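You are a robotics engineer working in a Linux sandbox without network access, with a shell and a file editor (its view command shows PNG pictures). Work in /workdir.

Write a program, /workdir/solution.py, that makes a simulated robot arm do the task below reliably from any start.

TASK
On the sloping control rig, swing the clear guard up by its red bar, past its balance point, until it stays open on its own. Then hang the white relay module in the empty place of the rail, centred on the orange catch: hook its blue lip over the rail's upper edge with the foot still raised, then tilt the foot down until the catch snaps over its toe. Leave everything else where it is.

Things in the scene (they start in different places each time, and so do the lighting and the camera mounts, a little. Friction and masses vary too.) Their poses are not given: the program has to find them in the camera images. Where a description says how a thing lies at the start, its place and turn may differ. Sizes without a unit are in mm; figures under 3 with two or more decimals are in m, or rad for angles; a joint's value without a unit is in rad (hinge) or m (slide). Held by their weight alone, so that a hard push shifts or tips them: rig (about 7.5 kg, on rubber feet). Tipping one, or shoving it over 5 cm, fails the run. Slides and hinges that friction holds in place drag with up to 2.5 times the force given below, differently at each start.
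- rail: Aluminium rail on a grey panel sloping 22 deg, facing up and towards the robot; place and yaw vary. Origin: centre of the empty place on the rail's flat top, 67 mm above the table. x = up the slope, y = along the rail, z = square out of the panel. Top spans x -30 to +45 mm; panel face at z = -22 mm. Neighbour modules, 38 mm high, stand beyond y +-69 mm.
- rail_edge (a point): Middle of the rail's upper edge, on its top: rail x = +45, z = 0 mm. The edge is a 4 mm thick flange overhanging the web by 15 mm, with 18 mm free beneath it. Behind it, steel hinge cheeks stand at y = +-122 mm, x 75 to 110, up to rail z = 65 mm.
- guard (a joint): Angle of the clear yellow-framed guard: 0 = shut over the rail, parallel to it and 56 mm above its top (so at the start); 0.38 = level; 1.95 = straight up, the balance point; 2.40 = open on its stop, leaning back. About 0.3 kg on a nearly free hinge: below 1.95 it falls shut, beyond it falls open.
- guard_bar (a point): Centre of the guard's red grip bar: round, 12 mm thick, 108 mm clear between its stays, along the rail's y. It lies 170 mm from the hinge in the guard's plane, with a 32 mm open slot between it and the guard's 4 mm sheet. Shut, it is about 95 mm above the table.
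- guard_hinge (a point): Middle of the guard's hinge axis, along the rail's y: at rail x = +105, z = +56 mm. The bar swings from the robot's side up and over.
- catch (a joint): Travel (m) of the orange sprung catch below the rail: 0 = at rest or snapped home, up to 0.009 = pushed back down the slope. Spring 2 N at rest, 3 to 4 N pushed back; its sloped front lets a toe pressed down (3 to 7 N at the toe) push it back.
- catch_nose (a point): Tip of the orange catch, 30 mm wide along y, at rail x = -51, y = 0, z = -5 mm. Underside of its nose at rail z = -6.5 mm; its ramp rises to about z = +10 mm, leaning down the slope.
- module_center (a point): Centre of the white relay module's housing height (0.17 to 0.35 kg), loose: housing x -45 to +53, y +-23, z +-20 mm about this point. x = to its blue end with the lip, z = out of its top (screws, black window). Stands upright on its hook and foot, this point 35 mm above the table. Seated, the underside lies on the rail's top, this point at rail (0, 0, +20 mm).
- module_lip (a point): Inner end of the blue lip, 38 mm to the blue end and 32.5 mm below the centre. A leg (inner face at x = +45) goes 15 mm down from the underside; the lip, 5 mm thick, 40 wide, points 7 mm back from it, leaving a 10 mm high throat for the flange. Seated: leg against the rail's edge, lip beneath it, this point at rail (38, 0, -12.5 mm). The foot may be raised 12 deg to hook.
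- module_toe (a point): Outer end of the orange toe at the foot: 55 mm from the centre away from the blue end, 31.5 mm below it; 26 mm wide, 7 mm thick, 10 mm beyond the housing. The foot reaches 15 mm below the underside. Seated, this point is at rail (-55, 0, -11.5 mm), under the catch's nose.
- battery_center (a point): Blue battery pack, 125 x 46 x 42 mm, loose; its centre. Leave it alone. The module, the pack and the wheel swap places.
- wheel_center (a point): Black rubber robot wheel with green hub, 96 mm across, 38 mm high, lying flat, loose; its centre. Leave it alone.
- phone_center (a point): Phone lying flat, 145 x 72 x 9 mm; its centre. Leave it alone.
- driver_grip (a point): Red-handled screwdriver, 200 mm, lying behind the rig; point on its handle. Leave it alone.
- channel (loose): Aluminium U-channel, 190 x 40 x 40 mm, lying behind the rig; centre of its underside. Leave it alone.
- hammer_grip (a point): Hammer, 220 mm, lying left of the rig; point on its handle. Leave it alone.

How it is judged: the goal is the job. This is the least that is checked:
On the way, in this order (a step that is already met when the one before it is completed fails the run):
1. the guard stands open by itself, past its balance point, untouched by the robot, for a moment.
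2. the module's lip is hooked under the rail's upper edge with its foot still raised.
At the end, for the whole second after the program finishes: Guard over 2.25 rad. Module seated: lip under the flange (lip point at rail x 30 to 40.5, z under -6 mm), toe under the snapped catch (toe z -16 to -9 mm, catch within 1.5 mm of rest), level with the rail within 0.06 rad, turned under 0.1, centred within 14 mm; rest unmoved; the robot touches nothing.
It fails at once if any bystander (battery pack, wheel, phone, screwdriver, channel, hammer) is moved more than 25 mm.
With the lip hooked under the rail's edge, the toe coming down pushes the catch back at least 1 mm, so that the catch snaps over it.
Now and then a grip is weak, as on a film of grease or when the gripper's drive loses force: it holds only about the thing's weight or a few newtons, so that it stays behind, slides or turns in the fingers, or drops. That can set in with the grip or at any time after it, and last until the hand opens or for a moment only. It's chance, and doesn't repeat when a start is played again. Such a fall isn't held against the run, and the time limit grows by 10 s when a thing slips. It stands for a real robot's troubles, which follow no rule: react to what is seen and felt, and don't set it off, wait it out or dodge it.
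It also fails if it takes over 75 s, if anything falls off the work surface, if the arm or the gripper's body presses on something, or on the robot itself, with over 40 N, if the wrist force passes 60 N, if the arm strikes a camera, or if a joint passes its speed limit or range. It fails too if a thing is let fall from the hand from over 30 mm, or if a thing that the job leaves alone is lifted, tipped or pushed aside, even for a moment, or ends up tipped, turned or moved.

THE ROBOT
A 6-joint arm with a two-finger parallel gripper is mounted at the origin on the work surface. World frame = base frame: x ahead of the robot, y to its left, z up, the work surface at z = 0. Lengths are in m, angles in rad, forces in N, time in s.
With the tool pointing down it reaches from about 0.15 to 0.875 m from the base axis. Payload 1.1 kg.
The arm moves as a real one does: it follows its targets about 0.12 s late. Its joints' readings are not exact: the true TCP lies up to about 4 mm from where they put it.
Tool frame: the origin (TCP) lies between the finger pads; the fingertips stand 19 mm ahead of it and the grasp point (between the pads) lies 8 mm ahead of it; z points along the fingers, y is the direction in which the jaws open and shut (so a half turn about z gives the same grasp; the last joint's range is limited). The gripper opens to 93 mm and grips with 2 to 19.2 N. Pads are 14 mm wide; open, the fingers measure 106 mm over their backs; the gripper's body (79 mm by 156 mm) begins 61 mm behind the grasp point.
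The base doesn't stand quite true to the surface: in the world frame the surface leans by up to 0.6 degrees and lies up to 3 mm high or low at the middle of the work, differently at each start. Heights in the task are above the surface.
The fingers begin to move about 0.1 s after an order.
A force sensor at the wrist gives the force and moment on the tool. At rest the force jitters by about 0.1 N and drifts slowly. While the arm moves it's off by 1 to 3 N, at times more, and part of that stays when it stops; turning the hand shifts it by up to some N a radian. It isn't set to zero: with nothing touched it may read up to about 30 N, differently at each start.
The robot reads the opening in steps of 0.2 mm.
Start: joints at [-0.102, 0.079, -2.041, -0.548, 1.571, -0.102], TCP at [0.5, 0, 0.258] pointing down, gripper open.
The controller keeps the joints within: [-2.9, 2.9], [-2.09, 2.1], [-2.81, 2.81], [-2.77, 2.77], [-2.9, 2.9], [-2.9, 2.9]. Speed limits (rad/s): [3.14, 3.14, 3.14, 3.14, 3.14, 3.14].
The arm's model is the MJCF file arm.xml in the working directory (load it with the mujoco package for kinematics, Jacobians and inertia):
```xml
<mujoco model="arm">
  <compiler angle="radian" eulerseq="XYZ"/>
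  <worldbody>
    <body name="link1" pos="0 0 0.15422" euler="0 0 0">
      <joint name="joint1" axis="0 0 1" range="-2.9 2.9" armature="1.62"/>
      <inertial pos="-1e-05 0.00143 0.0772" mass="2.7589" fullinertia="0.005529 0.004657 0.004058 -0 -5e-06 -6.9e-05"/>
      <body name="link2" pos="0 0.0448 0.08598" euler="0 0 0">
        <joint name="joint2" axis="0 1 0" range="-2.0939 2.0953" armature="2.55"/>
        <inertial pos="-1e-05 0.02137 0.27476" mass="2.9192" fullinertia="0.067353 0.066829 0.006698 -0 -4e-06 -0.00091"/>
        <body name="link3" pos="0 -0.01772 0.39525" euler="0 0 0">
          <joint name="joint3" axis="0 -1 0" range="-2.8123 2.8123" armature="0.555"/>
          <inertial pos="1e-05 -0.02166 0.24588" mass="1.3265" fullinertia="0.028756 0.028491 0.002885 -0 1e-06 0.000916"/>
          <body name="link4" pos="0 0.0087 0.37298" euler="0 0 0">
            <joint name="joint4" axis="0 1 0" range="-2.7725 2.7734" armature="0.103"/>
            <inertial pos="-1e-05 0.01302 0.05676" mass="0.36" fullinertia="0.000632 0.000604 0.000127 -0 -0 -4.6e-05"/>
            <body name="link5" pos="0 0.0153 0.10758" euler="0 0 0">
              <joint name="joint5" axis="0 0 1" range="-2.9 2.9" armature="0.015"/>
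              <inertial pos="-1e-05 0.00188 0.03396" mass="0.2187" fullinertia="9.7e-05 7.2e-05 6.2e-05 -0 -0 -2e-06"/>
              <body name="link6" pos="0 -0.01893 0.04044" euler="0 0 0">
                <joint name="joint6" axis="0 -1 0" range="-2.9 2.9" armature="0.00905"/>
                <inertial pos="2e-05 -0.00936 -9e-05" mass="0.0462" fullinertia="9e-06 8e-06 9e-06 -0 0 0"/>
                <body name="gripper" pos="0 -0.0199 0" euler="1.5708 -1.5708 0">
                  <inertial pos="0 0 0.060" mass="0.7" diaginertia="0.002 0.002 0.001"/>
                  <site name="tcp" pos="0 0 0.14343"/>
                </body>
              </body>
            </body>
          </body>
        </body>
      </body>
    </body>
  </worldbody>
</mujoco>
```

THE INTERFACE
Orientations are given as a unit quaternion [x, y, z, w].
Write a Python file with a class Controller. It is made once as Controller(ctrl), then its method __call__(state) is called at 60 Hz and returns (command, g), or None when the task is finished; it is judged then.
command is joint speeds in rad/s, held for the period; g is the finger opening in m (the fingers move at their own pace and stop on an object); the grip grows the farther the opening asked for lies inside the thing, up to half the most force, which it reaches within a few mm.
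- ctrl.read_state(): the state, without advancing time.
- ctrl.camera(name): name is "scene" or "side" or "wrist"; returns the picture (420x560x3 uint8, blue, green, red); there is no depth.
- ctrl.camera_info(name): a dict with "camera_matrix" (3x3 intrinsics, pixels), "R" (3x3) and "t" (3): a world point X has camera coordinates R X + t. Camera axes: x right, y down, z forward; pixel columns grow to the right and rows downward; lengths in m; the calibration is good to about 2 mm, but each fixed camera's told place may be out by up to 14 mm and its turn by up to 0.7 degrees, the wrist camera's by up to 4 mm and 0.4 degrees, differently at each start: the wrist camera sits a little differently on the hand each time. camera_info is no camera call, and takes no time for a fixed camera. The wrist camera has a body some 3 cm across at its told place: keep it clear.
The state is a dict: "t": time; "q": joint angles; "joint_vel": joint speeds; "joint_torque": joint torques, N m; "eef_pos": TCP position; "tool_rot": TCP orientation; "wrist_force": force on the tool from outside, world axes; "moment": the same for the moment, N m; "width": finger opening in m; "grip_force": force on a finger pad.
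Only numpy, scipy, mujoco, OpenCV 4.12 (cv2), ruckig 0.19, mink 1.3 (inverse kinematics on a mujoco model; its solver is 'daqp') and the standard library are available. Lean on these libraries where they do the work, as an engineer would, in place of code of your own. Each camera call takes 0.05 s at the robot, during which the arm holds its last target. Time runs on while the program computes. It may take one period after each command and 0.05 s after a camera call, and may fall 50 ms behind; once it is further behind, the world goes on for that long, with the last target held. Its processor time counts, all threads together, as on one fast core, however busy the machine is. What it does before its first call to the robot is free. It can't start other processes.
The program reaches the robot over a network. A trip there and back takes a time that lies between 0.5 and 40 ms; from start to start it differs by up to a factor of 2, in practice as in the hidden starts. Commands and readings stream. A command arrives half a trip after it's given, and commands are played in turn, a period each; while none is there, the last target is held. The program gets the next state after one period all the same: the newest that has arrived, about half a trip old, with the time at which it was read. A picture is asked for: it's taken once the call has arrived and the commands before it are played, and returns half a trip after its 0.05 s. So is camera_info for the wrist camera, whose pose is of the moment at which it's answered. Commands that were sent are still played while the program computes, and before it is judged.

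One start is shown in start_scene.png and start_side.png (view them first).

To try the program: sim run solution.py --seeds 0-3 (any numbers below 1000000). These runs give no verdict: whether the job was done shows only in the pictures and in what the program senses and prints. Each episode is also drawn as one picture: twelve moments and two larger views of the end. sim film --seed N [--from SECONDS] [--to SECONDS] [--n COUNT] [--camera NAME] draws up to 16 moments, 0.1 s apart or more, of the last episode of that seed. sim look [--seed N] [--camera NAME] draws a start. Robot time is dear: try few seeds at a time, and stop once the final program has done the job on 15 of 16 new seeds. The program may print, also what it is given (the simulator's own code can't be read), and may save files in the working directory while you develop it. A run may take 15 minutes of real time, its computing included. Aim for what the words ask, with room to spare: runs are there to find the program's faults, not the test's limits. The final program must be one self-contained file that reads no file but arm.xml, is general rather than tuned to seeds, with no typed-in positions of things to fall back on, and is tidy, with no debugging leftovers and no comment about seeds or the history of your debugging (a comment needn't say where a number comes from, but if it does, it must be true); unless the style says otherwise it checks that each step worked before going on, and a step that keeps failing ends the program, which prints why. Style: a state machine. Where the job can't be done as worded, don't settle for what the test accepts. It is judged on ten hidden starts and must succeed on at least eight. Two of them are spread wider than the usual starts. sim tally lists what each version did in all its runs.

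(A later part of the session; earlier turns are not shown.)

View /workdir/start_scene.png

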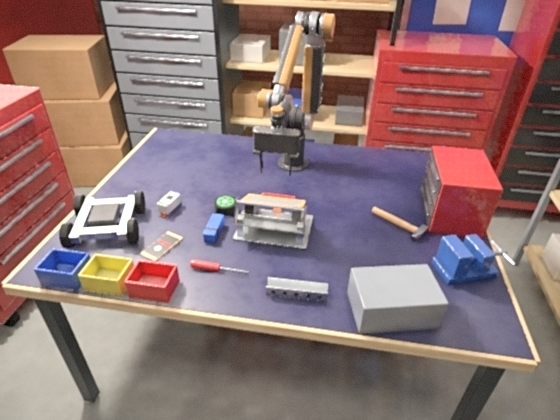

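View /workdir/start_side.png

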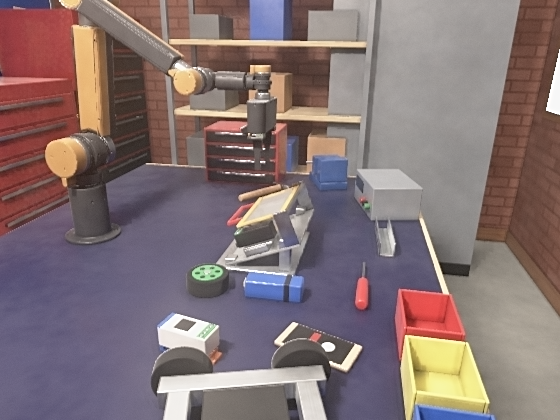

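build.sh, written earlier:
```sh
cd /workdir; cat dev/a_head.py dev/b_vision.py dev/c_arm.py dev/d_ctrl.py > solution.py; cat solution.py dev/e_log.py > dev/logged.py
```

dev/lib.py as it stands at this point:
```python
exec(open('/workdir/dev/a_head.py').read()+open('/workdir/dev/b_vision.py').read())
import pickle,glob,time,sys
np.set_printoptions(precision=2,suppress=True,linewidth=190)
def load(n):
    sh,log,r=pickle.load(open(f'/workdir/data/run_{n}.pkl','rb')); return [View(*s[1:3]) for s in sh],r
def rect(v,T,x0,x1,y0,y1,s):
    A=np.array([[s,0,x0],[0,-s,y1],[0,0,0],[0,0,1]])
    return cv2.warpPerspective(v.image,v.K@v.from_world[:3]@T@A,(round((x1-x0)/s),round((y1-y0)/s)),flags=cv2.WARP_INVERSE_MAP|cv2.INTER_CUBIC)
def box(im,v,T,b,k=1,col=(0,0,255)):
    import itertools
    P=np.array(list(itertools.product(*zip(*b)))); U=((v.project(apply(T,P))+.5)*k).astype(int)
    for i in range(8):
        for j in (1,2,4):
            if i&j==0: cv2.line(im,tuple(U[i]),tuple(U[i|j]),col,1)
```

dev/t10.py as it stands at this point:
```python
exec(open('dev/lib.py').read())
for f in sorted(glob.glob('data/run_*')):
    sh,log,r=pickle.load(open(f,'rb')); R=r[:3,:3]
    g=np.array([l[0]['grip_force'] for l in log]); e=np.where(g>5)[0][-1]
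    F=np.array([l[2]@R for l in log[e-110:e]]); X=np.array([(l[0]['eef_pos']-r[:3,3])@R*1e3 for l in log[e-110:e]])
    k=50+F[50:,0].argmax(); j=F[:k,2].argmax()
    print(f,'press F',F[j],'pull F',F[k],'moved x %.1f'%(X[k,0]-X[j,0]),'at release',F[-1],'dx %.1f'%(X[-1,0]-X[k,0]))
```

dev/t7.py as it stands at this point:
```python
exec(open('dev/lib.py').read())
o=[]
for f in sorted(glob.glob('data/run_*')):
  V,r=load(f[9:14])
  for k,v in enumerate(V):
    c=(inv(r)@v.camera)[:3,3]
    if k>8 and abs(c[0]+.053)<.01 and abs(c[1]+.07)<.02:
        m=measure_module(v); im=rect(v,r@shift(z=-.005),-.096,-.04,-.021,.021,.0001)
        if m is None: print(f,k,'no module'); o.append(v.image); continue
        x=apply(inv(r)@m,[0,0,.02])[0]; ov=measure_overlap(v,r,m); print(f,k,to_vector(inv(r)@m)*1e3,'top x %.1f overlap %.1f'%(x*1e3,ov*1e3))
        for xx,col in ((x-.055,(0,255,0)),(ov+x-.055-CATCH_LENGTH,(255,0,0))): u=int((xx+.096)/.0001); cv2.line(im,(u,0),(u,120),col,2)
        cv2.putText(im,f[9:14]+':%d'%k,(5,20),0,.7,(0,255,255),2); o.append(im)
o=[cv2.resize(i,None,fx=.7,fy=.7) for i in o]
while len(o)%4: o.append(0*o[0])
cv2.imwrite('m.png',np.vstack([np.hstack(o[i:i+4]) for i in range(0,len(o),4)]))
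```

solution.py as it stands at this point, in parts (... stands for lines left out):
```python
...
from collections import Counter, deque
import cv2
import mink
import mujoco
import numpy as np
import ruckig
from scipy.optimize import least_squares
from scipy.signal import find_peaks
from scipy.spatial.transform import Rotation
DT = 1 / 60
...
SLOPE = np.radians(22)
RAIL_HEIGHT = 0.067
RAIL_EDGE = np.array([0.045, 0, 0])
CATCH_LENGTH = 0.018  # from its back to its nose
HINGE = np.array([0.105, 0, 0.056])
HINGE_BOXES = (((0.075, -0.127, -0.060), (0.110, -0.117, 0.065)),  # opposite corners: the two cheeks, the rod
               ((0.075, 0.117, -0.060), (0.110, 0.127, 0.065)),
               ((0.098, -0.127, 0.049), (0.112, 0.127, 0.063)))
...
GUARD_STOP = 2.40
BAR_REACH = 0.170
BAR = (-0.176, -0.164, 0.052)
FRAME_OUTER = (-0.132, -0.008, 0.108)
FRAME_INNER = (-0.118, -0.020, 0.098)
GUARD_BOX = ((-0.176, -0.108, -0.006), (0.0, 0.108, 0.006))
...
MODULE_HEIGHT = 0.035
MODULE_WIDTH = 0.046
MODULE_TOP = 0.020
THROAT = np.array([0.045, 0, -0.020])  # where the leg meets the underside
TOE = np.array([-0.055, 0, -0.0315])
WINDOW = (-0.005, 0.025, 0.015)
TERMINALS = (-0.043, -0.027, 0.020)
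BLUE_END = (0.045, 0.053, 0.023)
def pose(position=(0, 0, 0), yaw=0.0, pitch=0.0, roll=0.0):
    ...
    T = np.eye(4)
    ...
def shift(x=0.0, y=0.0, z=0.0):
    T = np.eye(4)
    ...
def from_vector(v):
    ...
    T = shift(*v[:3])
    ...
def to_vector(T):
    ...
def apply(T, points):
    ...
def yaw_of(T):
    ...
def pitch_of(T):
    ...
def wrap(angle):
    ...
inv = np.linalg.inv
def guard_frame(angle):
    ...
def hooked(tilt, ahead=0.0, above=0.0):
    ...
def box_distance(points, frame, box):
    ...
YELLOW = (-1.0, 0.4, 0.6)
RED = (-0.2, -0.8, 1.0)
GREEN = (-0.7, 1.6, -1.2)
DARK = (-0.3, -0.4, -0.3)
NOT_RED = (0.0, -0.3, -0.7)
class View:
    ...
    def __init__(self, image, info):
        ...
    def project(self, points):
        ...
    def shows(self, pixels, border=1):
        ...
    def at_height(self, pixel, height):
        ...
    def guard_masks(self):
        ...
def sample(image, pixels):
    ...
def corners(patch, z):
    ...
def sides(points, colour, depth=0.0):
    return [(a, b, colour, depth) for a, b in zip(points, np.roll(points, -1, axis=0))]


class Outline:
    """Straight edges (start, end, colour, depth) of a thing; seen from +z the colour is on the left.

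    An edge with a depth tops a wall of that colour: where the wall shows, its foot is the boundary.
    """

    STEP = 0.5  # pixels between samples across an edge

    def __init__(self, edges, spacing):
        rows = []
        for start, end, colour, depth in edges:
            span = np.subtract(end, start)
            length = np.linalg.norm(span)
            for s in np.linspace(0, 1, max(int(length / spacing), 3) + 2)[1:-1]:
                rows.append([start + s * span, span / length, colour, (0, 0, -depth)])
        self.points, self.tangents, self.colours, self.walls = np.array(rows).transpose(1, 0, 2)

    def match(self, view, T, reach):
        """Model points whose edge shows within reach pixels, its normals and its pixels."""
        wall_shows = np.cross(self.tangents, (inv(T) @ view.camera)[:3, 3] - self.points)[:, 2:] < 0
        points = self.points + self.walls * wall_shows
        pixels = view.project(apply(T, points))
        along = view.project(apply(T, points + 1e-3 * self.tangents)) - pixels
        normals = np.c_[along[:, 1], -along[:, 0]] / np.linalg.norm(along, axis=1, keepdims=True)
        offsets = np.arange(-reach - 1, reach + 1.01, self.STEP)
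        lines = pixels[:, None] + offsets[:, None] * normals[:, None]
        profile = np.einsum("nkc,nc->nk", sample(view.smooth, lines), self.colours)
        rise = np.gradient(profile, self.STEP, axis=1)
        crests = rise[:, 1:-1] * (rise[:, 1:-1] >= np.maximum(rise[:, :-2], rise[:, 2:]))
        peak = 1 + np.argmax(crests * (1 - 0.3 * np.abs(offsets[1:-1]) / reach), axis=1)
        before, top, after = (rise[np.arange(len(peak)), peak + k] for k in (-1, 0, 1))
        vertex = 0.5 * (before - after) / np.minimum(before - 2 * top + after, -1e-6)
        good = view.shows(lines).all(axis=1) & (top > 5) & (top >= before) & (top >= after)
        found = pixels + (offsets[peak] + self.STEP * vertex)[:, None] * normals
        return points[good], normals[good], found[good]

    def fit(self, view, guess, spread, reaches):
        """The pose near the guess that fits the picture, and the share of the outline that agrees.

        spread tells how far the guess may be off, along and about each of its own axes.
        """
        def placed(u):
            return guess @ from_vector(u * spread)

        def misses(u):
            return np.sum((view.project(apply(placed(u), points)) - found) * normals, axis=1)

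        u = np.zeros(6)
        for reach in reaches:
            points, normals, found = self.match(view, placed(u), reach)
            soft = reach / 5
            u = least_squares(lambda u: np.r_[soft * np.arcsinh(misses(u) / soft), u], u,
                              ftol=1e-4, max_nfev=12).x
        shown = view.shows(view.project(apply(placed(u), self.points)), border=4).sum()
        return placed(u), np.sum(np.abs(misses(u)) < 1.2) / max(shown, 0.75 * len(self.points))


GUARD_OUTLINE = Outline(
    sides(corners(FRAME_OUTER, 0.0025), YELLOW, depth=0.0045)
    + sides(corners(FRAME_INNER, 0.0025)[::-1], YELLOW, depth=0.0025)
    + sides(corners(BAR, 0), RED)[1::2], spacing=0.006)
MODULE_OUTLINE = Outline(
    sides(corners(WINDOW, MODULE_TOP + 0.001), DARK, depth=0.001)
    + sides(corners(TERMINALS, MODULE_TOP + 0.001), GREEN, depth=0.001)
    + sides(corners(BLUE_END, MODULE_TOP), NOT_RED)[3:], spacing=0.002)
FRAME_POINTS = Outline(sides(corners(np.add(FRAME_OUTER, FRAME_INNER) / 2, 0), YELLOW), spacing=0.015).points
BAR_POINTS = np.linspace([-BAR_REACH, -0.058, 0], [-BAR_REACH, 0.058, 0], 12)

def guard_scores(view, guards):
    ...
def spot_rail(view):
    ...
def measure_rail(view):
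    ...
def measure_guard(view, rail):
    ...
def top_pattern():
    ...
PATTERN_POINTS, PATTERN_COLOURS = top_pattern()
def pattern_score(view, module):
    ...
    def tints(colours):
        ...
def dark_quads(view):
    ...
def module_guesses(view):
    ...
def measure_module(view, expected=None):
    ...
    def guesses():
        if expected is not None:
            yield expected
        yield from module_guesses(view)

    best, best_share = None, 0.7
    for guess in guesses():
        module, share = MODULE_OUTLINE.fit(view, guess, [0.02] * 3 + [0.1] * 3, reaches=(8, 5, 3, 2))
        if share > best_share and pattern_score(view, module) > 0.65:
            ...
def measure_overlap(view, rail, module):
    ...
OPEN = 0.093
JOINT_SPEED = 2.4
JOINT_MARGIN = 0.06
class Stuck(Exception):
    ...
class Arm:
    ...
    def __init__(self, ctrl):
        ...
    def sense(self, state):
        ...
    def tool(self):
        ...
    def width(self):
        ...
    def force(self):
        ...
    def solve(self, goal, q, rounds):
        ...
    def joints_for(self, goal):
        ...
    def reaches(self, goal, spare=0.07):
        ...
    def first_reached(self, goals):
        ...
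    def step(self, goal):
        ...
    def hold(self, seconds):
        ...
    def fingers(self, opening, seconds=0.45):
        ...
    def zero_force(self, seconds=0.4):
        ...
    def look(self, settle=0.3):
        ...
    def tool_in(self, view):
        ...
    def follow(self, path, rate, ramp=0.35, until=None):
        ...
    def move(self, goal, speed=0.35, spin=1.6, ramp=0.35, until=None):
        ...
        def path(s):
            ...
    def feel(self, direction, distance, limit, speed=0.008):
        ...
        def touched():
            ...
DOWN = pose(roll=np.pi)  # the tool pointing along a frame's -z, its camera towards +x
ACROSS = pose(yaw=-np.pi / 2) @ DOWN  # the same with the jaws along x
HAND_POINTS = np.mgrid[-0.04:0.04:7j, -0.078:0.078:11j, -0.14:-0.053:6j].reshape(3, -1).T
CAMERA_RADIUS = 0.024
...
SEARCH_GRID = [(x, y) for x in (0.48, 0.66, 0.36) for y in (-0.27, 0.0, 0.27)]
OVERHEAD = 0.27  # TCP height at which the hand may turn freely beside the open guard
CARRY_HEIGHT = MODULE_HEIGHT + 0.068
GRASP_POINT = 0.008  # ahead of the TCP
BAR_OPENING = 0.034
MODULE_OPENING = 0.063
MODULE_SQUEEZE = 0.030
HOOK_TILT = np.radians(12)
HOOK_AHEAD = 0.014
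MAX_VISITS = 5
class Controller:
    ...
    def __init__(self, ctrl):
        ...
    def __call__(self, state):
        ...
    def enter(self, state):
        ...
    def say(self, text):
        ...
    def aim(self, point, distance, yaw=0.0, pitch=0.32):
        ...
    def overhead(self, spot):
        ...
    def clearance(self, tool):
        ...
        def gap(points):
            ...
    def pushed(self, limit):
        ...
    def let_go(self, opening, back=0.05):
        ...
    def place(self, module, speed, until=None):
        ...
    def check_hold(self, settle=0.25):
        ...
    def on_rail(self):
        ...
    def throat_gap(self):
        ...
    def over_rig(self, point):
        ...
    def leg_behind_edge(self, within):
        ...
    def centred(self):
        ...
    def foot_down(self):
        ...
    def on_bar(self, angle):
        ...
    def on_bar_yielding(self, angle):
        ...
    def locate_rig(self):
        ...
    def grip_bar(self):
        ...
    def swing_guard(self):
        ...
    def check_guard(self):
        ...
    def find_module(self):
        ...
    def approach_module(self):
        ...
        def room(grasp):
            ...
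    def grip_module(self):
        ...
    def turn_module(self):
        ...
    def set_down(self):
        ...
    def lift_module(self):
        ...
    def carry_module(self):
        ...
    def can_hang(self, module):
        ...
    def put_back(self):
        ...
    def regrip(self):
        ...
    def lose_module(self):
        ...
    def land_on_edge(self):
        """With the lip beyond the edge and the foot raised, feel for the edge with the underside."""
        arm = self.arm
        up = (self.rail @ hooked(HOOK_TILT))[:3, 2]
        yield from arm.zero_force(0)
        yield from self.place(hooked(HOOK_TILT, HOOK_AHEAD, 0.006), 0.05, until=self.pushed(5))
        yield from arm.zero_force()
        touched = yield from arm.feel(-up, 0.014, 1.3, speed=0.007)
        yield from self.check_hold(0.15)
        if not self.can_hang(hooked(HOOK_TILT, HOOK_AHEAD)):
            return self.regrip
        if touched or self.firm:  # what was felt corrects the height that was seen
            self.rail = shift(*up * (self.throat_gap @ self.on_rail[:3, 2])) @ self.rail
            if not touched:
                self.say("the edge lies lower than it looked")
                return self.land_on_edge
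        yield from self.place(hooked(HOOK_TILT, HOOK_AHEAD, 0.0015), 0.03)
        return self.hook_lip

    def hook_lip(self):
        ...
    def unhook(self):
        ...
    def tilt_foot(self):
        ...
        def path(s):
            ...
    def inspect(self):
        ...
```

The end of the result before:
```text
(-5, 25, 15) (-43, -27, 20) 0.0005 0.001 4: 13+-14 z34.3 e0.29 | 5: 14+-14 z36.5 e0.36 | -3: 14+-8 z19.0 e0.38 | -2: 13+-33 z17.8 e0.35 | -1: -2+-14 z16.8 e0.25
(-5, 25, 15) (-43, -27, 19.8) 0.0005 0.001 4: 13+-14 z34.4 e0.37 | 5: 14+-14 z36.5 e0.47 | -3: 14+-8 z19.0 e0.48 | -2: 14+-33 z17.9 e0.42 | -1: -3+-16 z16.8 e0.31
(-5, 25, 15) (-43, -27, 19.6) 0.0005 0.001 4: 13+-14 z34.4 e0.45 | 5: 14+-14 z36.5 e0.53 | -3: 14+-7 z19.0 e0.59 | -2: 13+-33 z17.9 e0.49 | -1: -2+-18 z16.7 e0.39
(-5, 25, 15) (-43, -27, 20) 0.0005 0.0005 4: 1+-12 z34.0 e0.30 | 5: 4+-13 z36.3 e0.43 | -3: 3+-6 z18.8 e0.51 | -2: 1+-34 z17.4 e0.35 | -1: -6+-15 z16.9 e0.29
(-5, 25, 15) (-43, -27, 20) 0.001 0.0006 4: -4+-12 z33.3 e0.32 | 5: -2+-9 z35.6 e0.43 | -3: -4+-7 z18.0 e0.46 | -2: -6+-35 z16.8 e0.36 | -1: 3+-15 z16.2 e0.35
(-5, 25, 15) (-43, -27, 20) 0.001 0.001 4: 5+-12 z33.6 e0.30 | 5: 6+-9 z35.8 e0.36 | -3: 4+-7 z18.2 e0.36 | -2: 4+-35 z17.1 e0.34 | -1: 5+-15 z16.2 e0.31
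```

```bash
cd /workdir; python - <<'E'
exec(open('dev/ed.py').read())
Ed('b_vision.py').rep("MODULE_TOP + 0.0005), DARK, depth=0.0005","MODULE_TOP + 0.001), DARK, depth=0.001")
Ed('d_ctrl.py').rep("arm.feel(-up, 0.012,","arm.feel(-up, 0.014,")
E
sh dev/build.sh; cat > dev/t13.py <<'E'
exec(open('dev/lib.py').read())
for f in sorted(glob.glob('data/run_*')):
    V,r=load(f[9:14]); out=[]; ts=[]; ps=[]; ss=[]; M=[]
    for k,v in enumerate(V):
        t=time.process_time(); m=measure_module(v); ts.append(time.process_time()-t); M.append(m)
        if m is not None: ps.append(pattern_score(v,m)); ss.append(MODULE_OUTLINE.fit(v,m,[.02]*3+[.1]*3,(2,))[1])
    early=[np.linalg.norm(m[:2,3]-M[4][:2,3])*1e3 for m in M[:4] if m is not None]
    g=r@guard_frame(0); rr=measure_rail(V[1])
    print(f[9:14],''.join('.' if m is None else 'x' for m in M),'pat>=%.2f share>=%.2f t<=%.2f'%(min(ps),min(ss),max(ts)),np.array(early),'overlap %.1f'%(1e3*measure_overlap(V[-1],r,M[-1])),'rig share %.2f score %.2f open score %.2f'%(GUARD_OUTLINE.fit(V[1],rr@guard_frame(0),[.01]*6,(2,))[1],guard_scores(V[1],[rr@guard_frame(0)])[0],guard_scores(V[2],[rr@guard_frame(a) for a in np.arange(2.2,2.6,.02)]).max()))
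E
OMP_NUM_THREADS=1 python dev/t13.py; awk 'length>120' solution.py
```

```text
07033 ...xxxxxxxxxxxx pat>=0.90 share>=0.98 t<=0.11 [13.98] overlap 2.0 rig share 0.97 score 1.00 open score 1.00
15712 ...xxxxxxxxxxxxxxxxx pat>=0.90 share>=0.97 t<=0.12 [8.27] overlap 2.6 rig share 0.97 score 1.00 open score 0.99
16006 x..xxxxxxxxxxxxxxxxx pat>=0.85 share>=0.96 t<=0.07 [7.43 1.98] overlap 2.2 rig share 0.97 score 0.99 open score 0.98
21752 xx.xxxxxxxxxxxxxxxxx pat>=0.91 share>=0.97 t<=0.10 [7.43 9.64 3.36] overlap 2.0 rig share 0.98 score 1.00 open score 0.98
27526 xx.xxxxxxxxxxxxxx pat>=0.90 share>=0.98 t<=0.08 [ 3.44  2.98 12.51] overlap 1.9 rig share 0.97 score 1.00 open score 0.98
30065 ...xxxxxxxxxxxx pat>=0.90 share>=0.92 t<=0.11 [2.02] overlap 2.1 rig share 0.97 score 1.00 open score 0.99
34206 ...xxxxxxxxxxxx pat>=0.91 share>=0.82 t<=0.12 [6.96] overlap 2.1 rig share 0.97 score 0.96 open score 0.98
42481 ...xxxxxxxxxxxxxx pat>=0.90 share>=0.95 t<=0.06 [3.72] overlap 3.0 rig share 0.97 score 1.00 open score 0.99
60154 x..xxxxxxxxxxxx pat>=0.91 share>=0.96 t<=0.08 [8.21 4.2 ] overlap 2.1 rig share 0.97 score 1.00 open score 0.95
60671 ...xxxxxxxxxxxx pat>=0.88 share>=0.98 t<=0.09 [21.53] overlap 2.4 rig share 0.92 score 0.93 open score 0.96
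70905 xx.xxxxxxxxxxxx pat>=0.90 share>=0.98 t<=0.12 [ 8.21 10.61  1.92] overlap 2.5 rig share 0.97 score 1.00 open score 1.00
76535 x..xxxxxxxxxxxxxx pat>=0.89 share>=0.98 t<=0.05 [5.51 4.35] overlap 1.9 rig share 0.97 score 1.00 open score 0.98
82537 x..xxxxxxxxxxxx pat>=0.92 share>=0.99 t<=0.11 [6.09 4.17] overlap 2.6 rig share 0.97 score 1.00 open score 0.99
89290 x..xxxxxxxxxxxxxxxxx pat>=0.89 share>=0.95 t<=0.09 [9.13 8.88] overlap 2.1 rig share 0.97 score 1.00 open score 0.96
95257 ...xxxxxxxxxxxxxxx pat>=0.92 share>=0.98 t<=0.10 [4.37] overlap 2.6 rig share 0.97 score 1.00 open score 0.99
95438 ...xxxxxxxxxxxx pat>=0.91 share>=0.98 t<=0.08 [4.26] overlap 2.3 rig share 0.97 score 0.95 open score 0.96
98295 ...xxxxxxxxxxxx pat>=0.88 share>=0.99 t<=0.10 [6.07] overlap 2.5 rig share 0.97 score 1.00 open score 0.96
98706 x..xxxxxxxxxxxxxxxxxxx pat>=0.90 share>=0.73 t<=0.11 [12.94  2.28] overlap 2.9 rig share 0.97 score 0.99 open score 0.96
```

```bash
cd /workdir; python - <<'E'
exec(open('dev/ed.py').read())
e=Ed('b_vision.py'); e.rep("(top > 5)","(top > 3)"); e.rep("None, 0.7\n","None, 0.62\n"); e.rep("module) > 0.65","module) > 0.7")
E
sh dev/build.sh; OMP_NUM_THREADS=1 python dev/t13.py | cut -c1-70; md5sum solution.py; sim run solution.py --seeds 206,300,301,302,303,304,305,306,307
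```

```text
07033 ...xxxxxxxxxxxx pat>=0.90 share>=0.98 t<=0.11 [13.98] overlap 2.
15712 ...xxxxxxxxxxxxxxxxx pat>=0.90 share>=0.97 t<=0.11 [8.27] overla
16006 x..xxxxxxxxxxxxxxxxx pat>=0.85 share>=0.96 t<=0.07 [7.43 1.98] o
21752 xx.xxxxxxxxxxxxxxxxx pat>=0.91 share>=0.97 t<=0.10 [7.43 9.64 3.
27526 xx.xxxxxxxxxxxxxx pat>=0.90 share>=0.98 t<=0.08 [ 3.44  2.98 12.
30065 ...xxxxxxxxxxxx pat>=0.90 share>=0.93 t<=0.11 [2.02] overlap 2.1
34206 ...xxxxxxxxxxxx pat>=0.91 share>=0.82 t<=0.12 [6.96] overlap 2.1
42481 ...xxxxxxxxxxxxxx pat>=0.90 share>=0.95 t<=0.06 [3.72] overlap 3
60154 x..xxxxxxxxxxxx pat>=0.92 share>=0.96 t<=0.08 [8.09 4.2 ] overla
60671 ...xxxxxxxxxxxx pat>=0.88 share>=0.98 t<=0.10 [21.53] overlap 2.
70905 xx.xxxxxxxxxxxx pat>=0.90 share>=0.98 t<=0.12 [ 8.21 10.67  1.92
76535 x..xxxxxxxxxxxxxx pat>=0.89 share>=0.99 t<=0.06 [5.47 4.35] over
82537 x..xxxxxxxxxxxx pat>=0.92 share>=0.99 t<=0.10 [6.09 4.17] overla
89290 x..xxxxxxxxxxxxxxxxx pat>=0.89 share>=0.95 t<=0.09 [9.13 8.88] o
95257 ...xxxxxxxxxxxxxxx pat>=0.92 share>=0.98 t<=0.10 [4.37] overlap 
95438 ...xxxxxxxxxxxx pat>=0.91 share>=0.98 t<=0.08 [4.26] overlap 2.3
98295 ...xxxxxxxxxxxx pat>=0.88 share>=0.99 t<=0.10 [6.01] overlap 2.5
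98706 x..xxxxxxxxxxxxxxxxxxx pat>=0.90 share>=0.73 t<=0.11 [12.94  2.3
83b5ea0e9eb63ac858d6e7679ca4cb10  solution.py
seed 206: ran (37.68 s, 0.16 s of it while the program computed)
  peaks (forces smoothed over 0.04 s; joint_speed as a share of its limit): {'wrist_N': 9.33, 'joint_speed': 0.62}
  printed:
      1.5 s  rail at [0.597 0.033 0.068], yaw 0.05
     11.2 s  the guard stands open at 2.36 rad
     13.4 s  module at [ 0.389 -0.273  0.035], yaw 1.57
     29.9 s  lip hooked: throat [ 1.7 -0.1  1.8] mm from the edge, foot raised 0.21 rad
     34.5 s  let go: throat [ 0.  -0.3 -2.3] mm from the edge, tilt 0.014 rad, turn 0.001 rad
     36.4 s  done: the module is seated, the catch 2.6 mm over its toe
seed 300: ran (39.15 s, 0.12 s of it while the program computed)
  peaks (forces smoothed over 0.04 s; joint_speed as a share of its limit): {'wrist_N': 10.31, 'joint_speed': 0.65}
  printed:
      1.6 s  rail at [ 0.523 -0.008  0.07 ], yaw 0.01
     11.3 s  the guard stands open at 2.36 rad
     13.5 s  module at [ 0.498 -0.253  0.035], yaw -2.22
     31.3 s  lip hooked: throat [1.7 0.  2.2] mm from the edge, foot raised 0.21 rad
     36.0 s  let go: throat [ 0.8 -0.2 -0.6] mm from the edge, tilt 0.024 rad, turn 0.003 rad
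     37.9 s  done: the module is seated, the catch 2.1 mm over its toe
seed 301: ran (36.88 s, 0.05 s of it while the program computed)
  peaks (forces smoothed over 0.04 s; joint_speed as a share of its limit): {'wrist_N': 10.22, 'joint_speed': 0.57}
  printed:
      1.4 s  rail at [0.639 0.002 0.066], yaw 0.35
     11.1 s  the guard stands open at 2.40 rad
     13.2 s  module at [ 0.413 -0.227  0.035], yaw 1.34
     29.3 s  lip hooked: throat [-0.2 -0.2  3.4] mm from the edge, foot raised 0.20 rad
     33.8 s  let go: throat [-1.1  0.3 -2.6] mm from the edge, tilt -0.009 rad, turn 0.004 rad
     35.6 s  done: the module is seated, the catch 1.7 mm over its toe
seed 302: ran (39.39 s)
  peaks (forces smoothed over 0.04 s; joint_speed as a share of its limit): {'wrist_N': 12.16, 'joint_speed': 0.58}
  printed:
      1.6 s  rail at [0.484 0.135 0.069], yaw 0.16
     11.2 s  the guard stands open at 2.40 rad
     13.5 s  module at [ 0.524 -0.327  0.035], yaw 1.37
     31.3 s  lip hooked: throat [1.9 0.1 2.2] mm from the edge, foot raised 0.21 rad
     36.2 s  let go: throat [ 0.9 -0.2 -1.1] mm from the edge, tilt 0.027 rad, turn -0.002 rad
     38.1 s  done: the module is seated, the catch 2.4 mm over its toe
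seed 303: ran (51.25 s, 0.06 s of it while the program computed)
  peaks (forces smoothed over 0.04 s; joint_speed as a share of its limit): {'wrist_N': 15.54, 'joint_speed': 0.58}
  printed:
      1.6 s  rail at [0.613 0.158 0.069], yaw 0.02
     11.3 s  the guard stands open at 2.34 rad
     13.7 s  module at [ 0.467 -0.154  0.035], yaw -0.29
     18.9 s  weak hold: slid 15.9 mm, turned 0.01 rad, grip 8.7 N
     18.9 s  putting the module down for a new grip
     25.5 s  weak hold: slid 3.3 mm, turned 0.01 rad, grip 9.6 N
     25.5 s  putting the module down for a new grip
     43.7 s  lip hooked: throat [-0.2  0.3  3.3] mm from the edge, foot raised 0.20 rad
     48.1 s  let go: throat [-0.7  0.8 -0.8] mm from the edge, tilt 0.007 rad, turn -0.000 rad
     50.0 s  done: the module is seated, the catch 2.0 mm over its toe
seed 304: ran (37.64 s)
  peaks (forces smoothed over 0.04 s; joint_speed as a share of its limit): {'wrist_N': 16.59, 'joint_speed': 0.64}
  printed:
      1.5 s  rail at [0.553 0.097 0.07 ], yaw 0.20
     11.2 s  the guard stands open at 2.38 rad
     13.4 s  module at [ 0.402 -0.323  0.035], yaw -1.57
     30.1 s  lip hooked: throat [ 1.2 -0.2  2.4] mm from the edge, foot raised 0.20 rad
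     34.5 s  let go: throat [ 0.6 -0.3  0.4] mm from the edge, tilt 0.018 rad, turn -0.002 rad
     36.3 s  done: the module is seated, the catch 2.0 mm over its toe
seed 305: ran (47.01 s, 0.06 s of it while the program computed)
  peaks (forces smoothed over 0.04 s; joint_speed as a share of its limit): {'wrist_N': 10.72, 'joint_speed': 0.65}
  printed:
      1.5 s  rail at [0.629 0.023 0.067], yaw 0.16
     11.2 s  the guard stands open at 2.36 rad
     13.4 s  module at [ 0.492 -0.313  0.035], yaw 2.43
     17.9 s  turning the module by -0.42 rad to grip it the other way round
     39.5 s  lip hooked: throat [ 2.1 -0.1  3.2] mm from the edge, foot raised 0.20 rad
     43.9 s  let go: throat [ 1.1  0.  -0.4] mm from the edge, tilt 0.016 rad, turn -0.001 rad
     45.7 s  done: the module is seated, the catch 2.3 mm over its toe
seed 306: ran (36.59 s, 0.06 s of it while the program computed)
  peaks (forces smoothed over 0.04 s; joint_speed as a share of its limit): {'wrist_N': 11.18, 'joint_speed': 0.57}
  printed:
      1.5 s  rail at [0.579 0.111 0.072], yaw 0.31
     11.2 s  the guard stands open at 2.38 rad
     13.4 s  module at [ 0.448 -0.132  0.035], yaw 0.55
     28.9 s  lip hooked: throat [ 1.3 -0.3  3. ] mm from the edge, foot raised 0.20 rad
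     33.5 s  let go: throat [ 0.4 -0.6 -0.8] mm from the edge, tilt 0.019 rad, turn -0.002 rad
     35.3 s  done: the module is seated, the catch 1.9 mm over its toe
seed 307: ran (37.84 s)
  peaks (forces smoothed over 0.04 s; joint_speed as a share of its limit): {'wrist_N': 11.95, 'joint_speed': 0.59}
  printed:
      1.5 s  rail at [0.593 0.15  0.071], yaw 0.34
     11.2 s  the guard stands open at 2.34 rad
     13.4 s  module at [ 0.358 -0.341  0.035], yaw -1.13
     30.4 s  lip hooked: throat [ 0.1 -0.1  2.9] mm from the edge, foot raised 0.20 rad
     34.7 s  let go: throat [-0.9  0.1 -2.1] mm from the edge, tilt -0.011 rad, turn 0.002 rad
     36.5 s  done: the module is seated, the catch 1.5 mm over its toe
seed 206 drawn, picture: /workdir/pics/film_66_206.png
seed 300 drawn, picture: /workdir/pics/film_66_300.png
seed 301 drawn, picture: /workdir/pics/film_66_301.png
seed 302 drawn, picture: /workdir/pics/film_66_302.png
seed 303 drawn, picture: /workdir/pics/film_66_303.png
seed 304 drawn, picture: /workdir/pics/film_66_304.png
seed 305 drawn, picture: /workdir/pics/film_66_305.png
seed 306 drawn, picture: /workdir/pics/film_66_306.png
seed 307 drawn, picture: /workdir/pics/film_66_307.png
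9 run
```

```bash
cd /workdir; md5sum solution.py; sim run solution.py --seeds 308-315; sim tally
```

```text
83b5ea0e9eb63ac858d6e7679ca4cb10  solution.py
seed 308: ran (39.13 s, 0.22 s of it while the program computed)
  peaks (forces smoothed over 0.04 s; joint_speed as a share of its limit): {'wrist_N': 22.99, 'joint_speed': 0.65}
  printed:
      1.6 s  rail at [0.565 0.115 0.07 ], yaw 0.14
     11.3 s  the guard stands open at 2.38 rad
     13.6 s  module at [ 0.479 -0.173  0.035], yaw -1.90
     30.5 s  lip hooked: throat [1.1 0.  3.1] mm from the edge, foot raised 0.18 rad
     34.5 s  weak hold: slid 6.1 mm, turned 0.02 rad, grip 9.6 N
     36.0 s  let go: throat [0.2 0.  0.3] mm from the edge, tilt 0.023 rad, turn 0.000 rad
     37.8 s  done: the module is seated, the catch 2.6 mm over its toe
seed 309: ran (39.55 s, 0.11 s of it while the program computed)
  peaks (forces smoothed over 0.04 s; joint_speed as a share of its limit): {'wrist_N': 12.22, 'joint_speed': 0.65}
  printed:
      1.6 s  rail at [0.564 0.065 0.069], yaw -0.07
     11.3 s  the guard stands open at 2.38 rad
     13.6 s  module at [ 0.611 -0.322  0.035], yaw -1.86
     32.0 s  lip hooked: throat [ 1.9 -0.2  2. ] mm from the edge, foot raised 0.20 rad
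     36.4 s  let go: throat [ 1.3 -0.1 -0.2] mm from the edge, tilt 0.018 rad, turn 0.001 rad
     38.2 s  done: the module is seated, the catch 2.3 mm over its toe
seed 310: ran (48.12 s)
  peaks (forces smoothed over 0.04 s; joint_speed as a share of its limit): {'wrist_N': 12.68, 'joint_speed': 0.58}
  printed:
      5.3 s  rail at [0.516 0.278 0.067], yaw 0.23
     14.9 s  the guard stands open at 2.38 rad
     17.3 s  module at [ 0.529 -0.361  0.035], yaw 0.32
     22.6 s  weak hold: slid 16.4 mm, turned 0.01 rad, grip 5.3 N
     22.6 s  putting the module down for a new grip
     40.6 s  lip hooked: throat [-0.1 -0.2  3.2] mm from the edge, foot raised 0.19 rad
     45.0 s  let go: throat [-1.   0.5 -1.9] mm from the edge, tilt -0.004 rad, turn -0.001 rad
     46.8 s  done: the module is seated, the catch 1.7 mm over its toe
seed 311: ran (37.16 s)
  peaks (forces smoothed over 0.04 s; joint_speed as a share of its limit): {'wrist_N': 9.49, 'joint_speed': 0.57}
  printed:
      1.5 s  rail at [0.584 0.116 0.068], yaw 0.24
     11.2 s  the guard stands open at 2.36 rad
     13.4 s  module at [ 0.504 -0.226  0.035], yaw 1.48
     29.7 s  lip hooked: throat [0.2 0.  2.4] mm from the edge, foot raised 0.20 rad
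     34.0 s  let go: throat [ 0.  -0.1 -1. ] mm from the edge, tilt 0.013 rad, turn 0.002 rad
     35.9 s  done: the module is seated, the catch 2.2 mm over its toe
seed 312: ran (38.49 s)
  peaks (forces smoothed over 0.04 s; joint_speed as a share of its limit): {'wrist_N': 9.13, 'joint_speed': 0.6}
  printed:
      1.5 s  rail at [0.623 0.134 0.07 ], yaw -0.10
     11.2 s  the guard stands open at 2.36 rad
     13.7 s  module at [ 0.353 -0.363  0.035], yaw -1.53
     30.8 s  lip hooked: throat [ 1.3 -0.2  2.3] mm from the edge, foot raised 0.20 rad
     35.3 s  let go: throat [ 0.6 -0.1  0.3] mm from the edge, tilt 0.027 rad, turn -0.002 rad
     37.2 s  done: the module is seated, the catch 1.9 mm over its toe
seed 313: ran (38.54 s)
  peaks (forces smoothed over 0.04 s; joint_speed as a share of its limit): {'wrist_N': 17.27, 'joint_speed': 0.56}
  printed:
      1.7 s  rail at [0.486 0.19  0.07 ], yaw 0.09
     11.4 s  the guard stands open at 2.36 rad
     13.8 s  module at [ 0.457 -0.184  0.035], yaw 0.65
     30.9 s  lip hooked: throat [2.2 0.2 2.8] mm from the edge, foot raised 0.20 rad
     35.4 s  let go: throat [0.8 0.3 0.2] mm from the edge, tilt 0.022 rad, turn 0.001 rad
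     37.2 s  done: the module is seated, the catch 2.5 mm over its toe
seed 314: ran (37.1 s)
  peaks (forces smoothed over 0.04 s; joint_speed as a share of its limit): {'wrist_N': 9.57, 'joint_speed': 0.57}
  printed:
      1.5 s  rail at [0.625 0.046 0.072], yaw 0.17
     11.2 s  the guard stands open at 2.38 rad
     13.4 s  module at [ 0.499 -0.262  0.035], yaw 1.45
     29.4 s  lip hooked: throat [ 1.7 -0.1  2.7] mm from the edge, foot raised 0.20 rad
     34.0 s  let go: throat [ 0.1 -0.6 -0.4] mm from the edge, tilt 0.019 rad, turn 0.000 rad
     35.8 s  done: the module is seated, the catch 2.5 mm over its toe
seed 315: ran (47.18 s)
  peaks (forces smoothed over 0.04 s; joint_speed as a share of its limit): {'wrist_N': 10.18, 'joint_speed': 0.65}
  printed:
      1.5 s  rail at [0.611 0.07  0.071], yaw 0.25
     11.1 s  the guard stands open at 2.38 rad
     13.3 s  module at [ 0.507 -0.213  0.035], yaw 2.90
     17.8 s  turning the module by 0.23 rad to grip it the other way round
     39.7 s  lip hooked: throat [ 1.9 -0.1  2.8] mm from the edge, foot raised 0.20 rad
     44.0 s  let go: throat [ 1.4 -0.1  0.6] mm from the edge, tilt 0.028 rad, turn 0.002 rad
     45.9 s  done: the module is seated, the catch 2.0 mm over its toe
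seed 308 drawn, picture: /workdir/pics/film_74_308.png
seed 309 drawn, picture: /workdir/pics/film_74_309.png
seed 310 drawn, picture: /workdir/pics/film_74_310.png
seed 311 drawn, picture: /workdir/pics/film_74_311.png
seed 312 drawn, picture: /workdir/pics/film_74_312.png
seed 313 drawn, picture: /workdir/pics/film_74_313.png
seed 314 drawn, picture: /workdir/pics/film_74_314.png
seed 315 drawn, picture: /workdir/pics/film_74_315.png
8 run
versions 1-2: 5 runs
version 3, dev/logged.py: 1 runs, on seeds 0; peak wrist force 16 N, highest fall 0 mm, largest shift of a thing to be left alone 0 mm
version 4, dev/logged.py: 3 runs, on seeds 1-3; peak wrist force 12 N, highest fall 0 mm, largest shift of a thing to be left alone 0 mm
version 5, dev/logged.py: 6 runs, on seeds 1-2,4-7; peak wrist force 19 N, highest fall 2 mm, largest shift of a thing to be left alone 0 mm
version 6, dev/faulty.py: 5 runs, on seeds 0-2,5,7; peak wrist force 20 N, highest fall 51 mm, largest shift of a thing to be left alone 0 mm
version 7, dev/logged.py: 10 runs, on seeds 5-6,8-15; peak wrist force 15 N, highest fall 0 mm, largest shift of a thing to be left alone 0 mm
version 8, dev/faulty.py: 4 runs, on seeds 0-2,9; peak wrist force 13 N, highest fall 0 mm, largest shift of a thing to be left alone 0 mm
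version 9, dev/faulty.py: 4 runs, on seeds 0-2,9; peak wrist force 20 N, highest fall 45 mm, largest shift of a thing to be left alone 0 mm
version 10, solution.py: 8 runs, on seeds 100-107; peak wrist force 14 N, highest fall 1 mm, largest shift of a thing to be left alone 0 mm
version 11, solution.py: 1 runs, on seeds 107; peak wrist force 14 N, highest fall 1 mm, largest shift of a thing to be left alone 0 mm
version 12, dev/logged.py: 2 runs, on seeds 107,206; peak wrist force 13 N, highest fall 2 mm, largest shift of a thing to be left alone 0 mm
version 13, solution.py: 8 runs, on seeds 200-207; peak wrist force 18 N, highest fall 2 mm, largest shift of a thing to be left alone 0 mm
version 14, solution.py as it stands: 17 runs, on seeds 206,300-315; peak wrist force 23 N, highest fall 0 mm, largest shift of a thing to be left alone 0 mm
```

```bash
cd /workdir; python -c "
import cv2,glob,numpy as np
o=[]
for s in range(300,316):
    im=cv2.imread(glob.glob(f'pics/film_*_{s}.png')[0])[675:]
    t=np.hstack([im[90:340,60:400],im[120:370,760:1060]]); cv2.putText(t,str(s),(5,20),0,.7,(0,255,255),2); o.append(t)
o+=[0*o[0]]*2
cv2.imwrite('m.png',np.vstack([np.hstack(o[i:i+3]) for i in range(0,18,3)]))"; grep -n -i "seed\|debug\|pickle\|open(" solution.py; md5sum solution.py
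```

View /workdir/m.png

```text
429:        seed = self.start_q.copy()
430:        seed[0] = np.arctan2(goal[1, 3], goal[0, 3])
431:        twist = wrap(seed[0] - np.arctan2(goal[1, 0], goal[0, 0]))
432:        q = self.solve(goal @ pose(yaw=-twist), seed, 40)
83b5ea0e9eb63ac858d6e7679ca4cb10  solution.py
```

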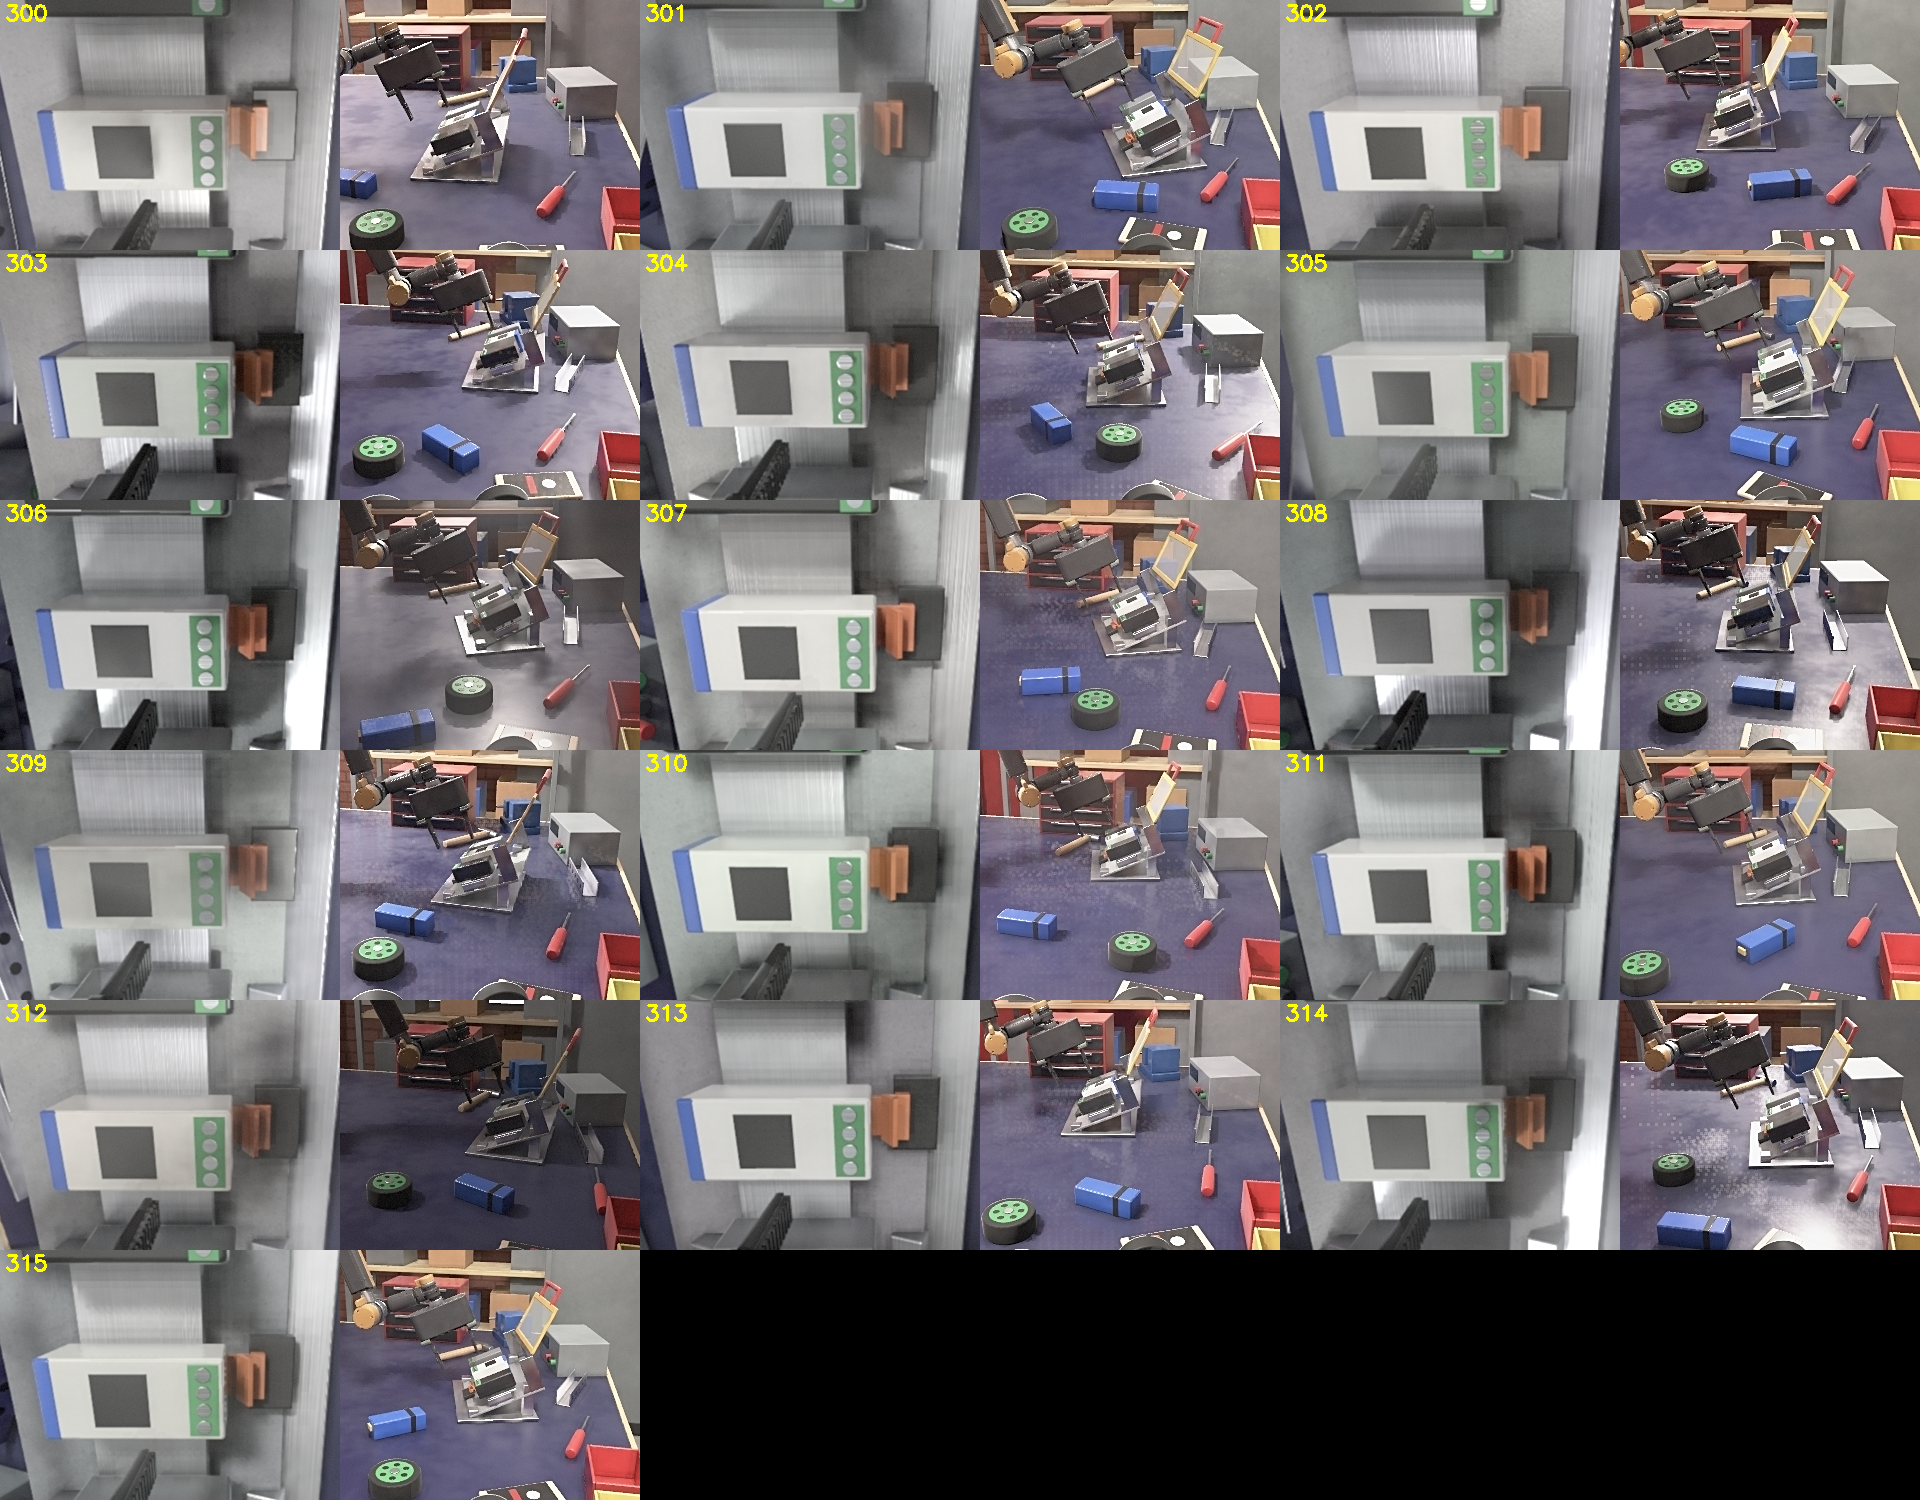

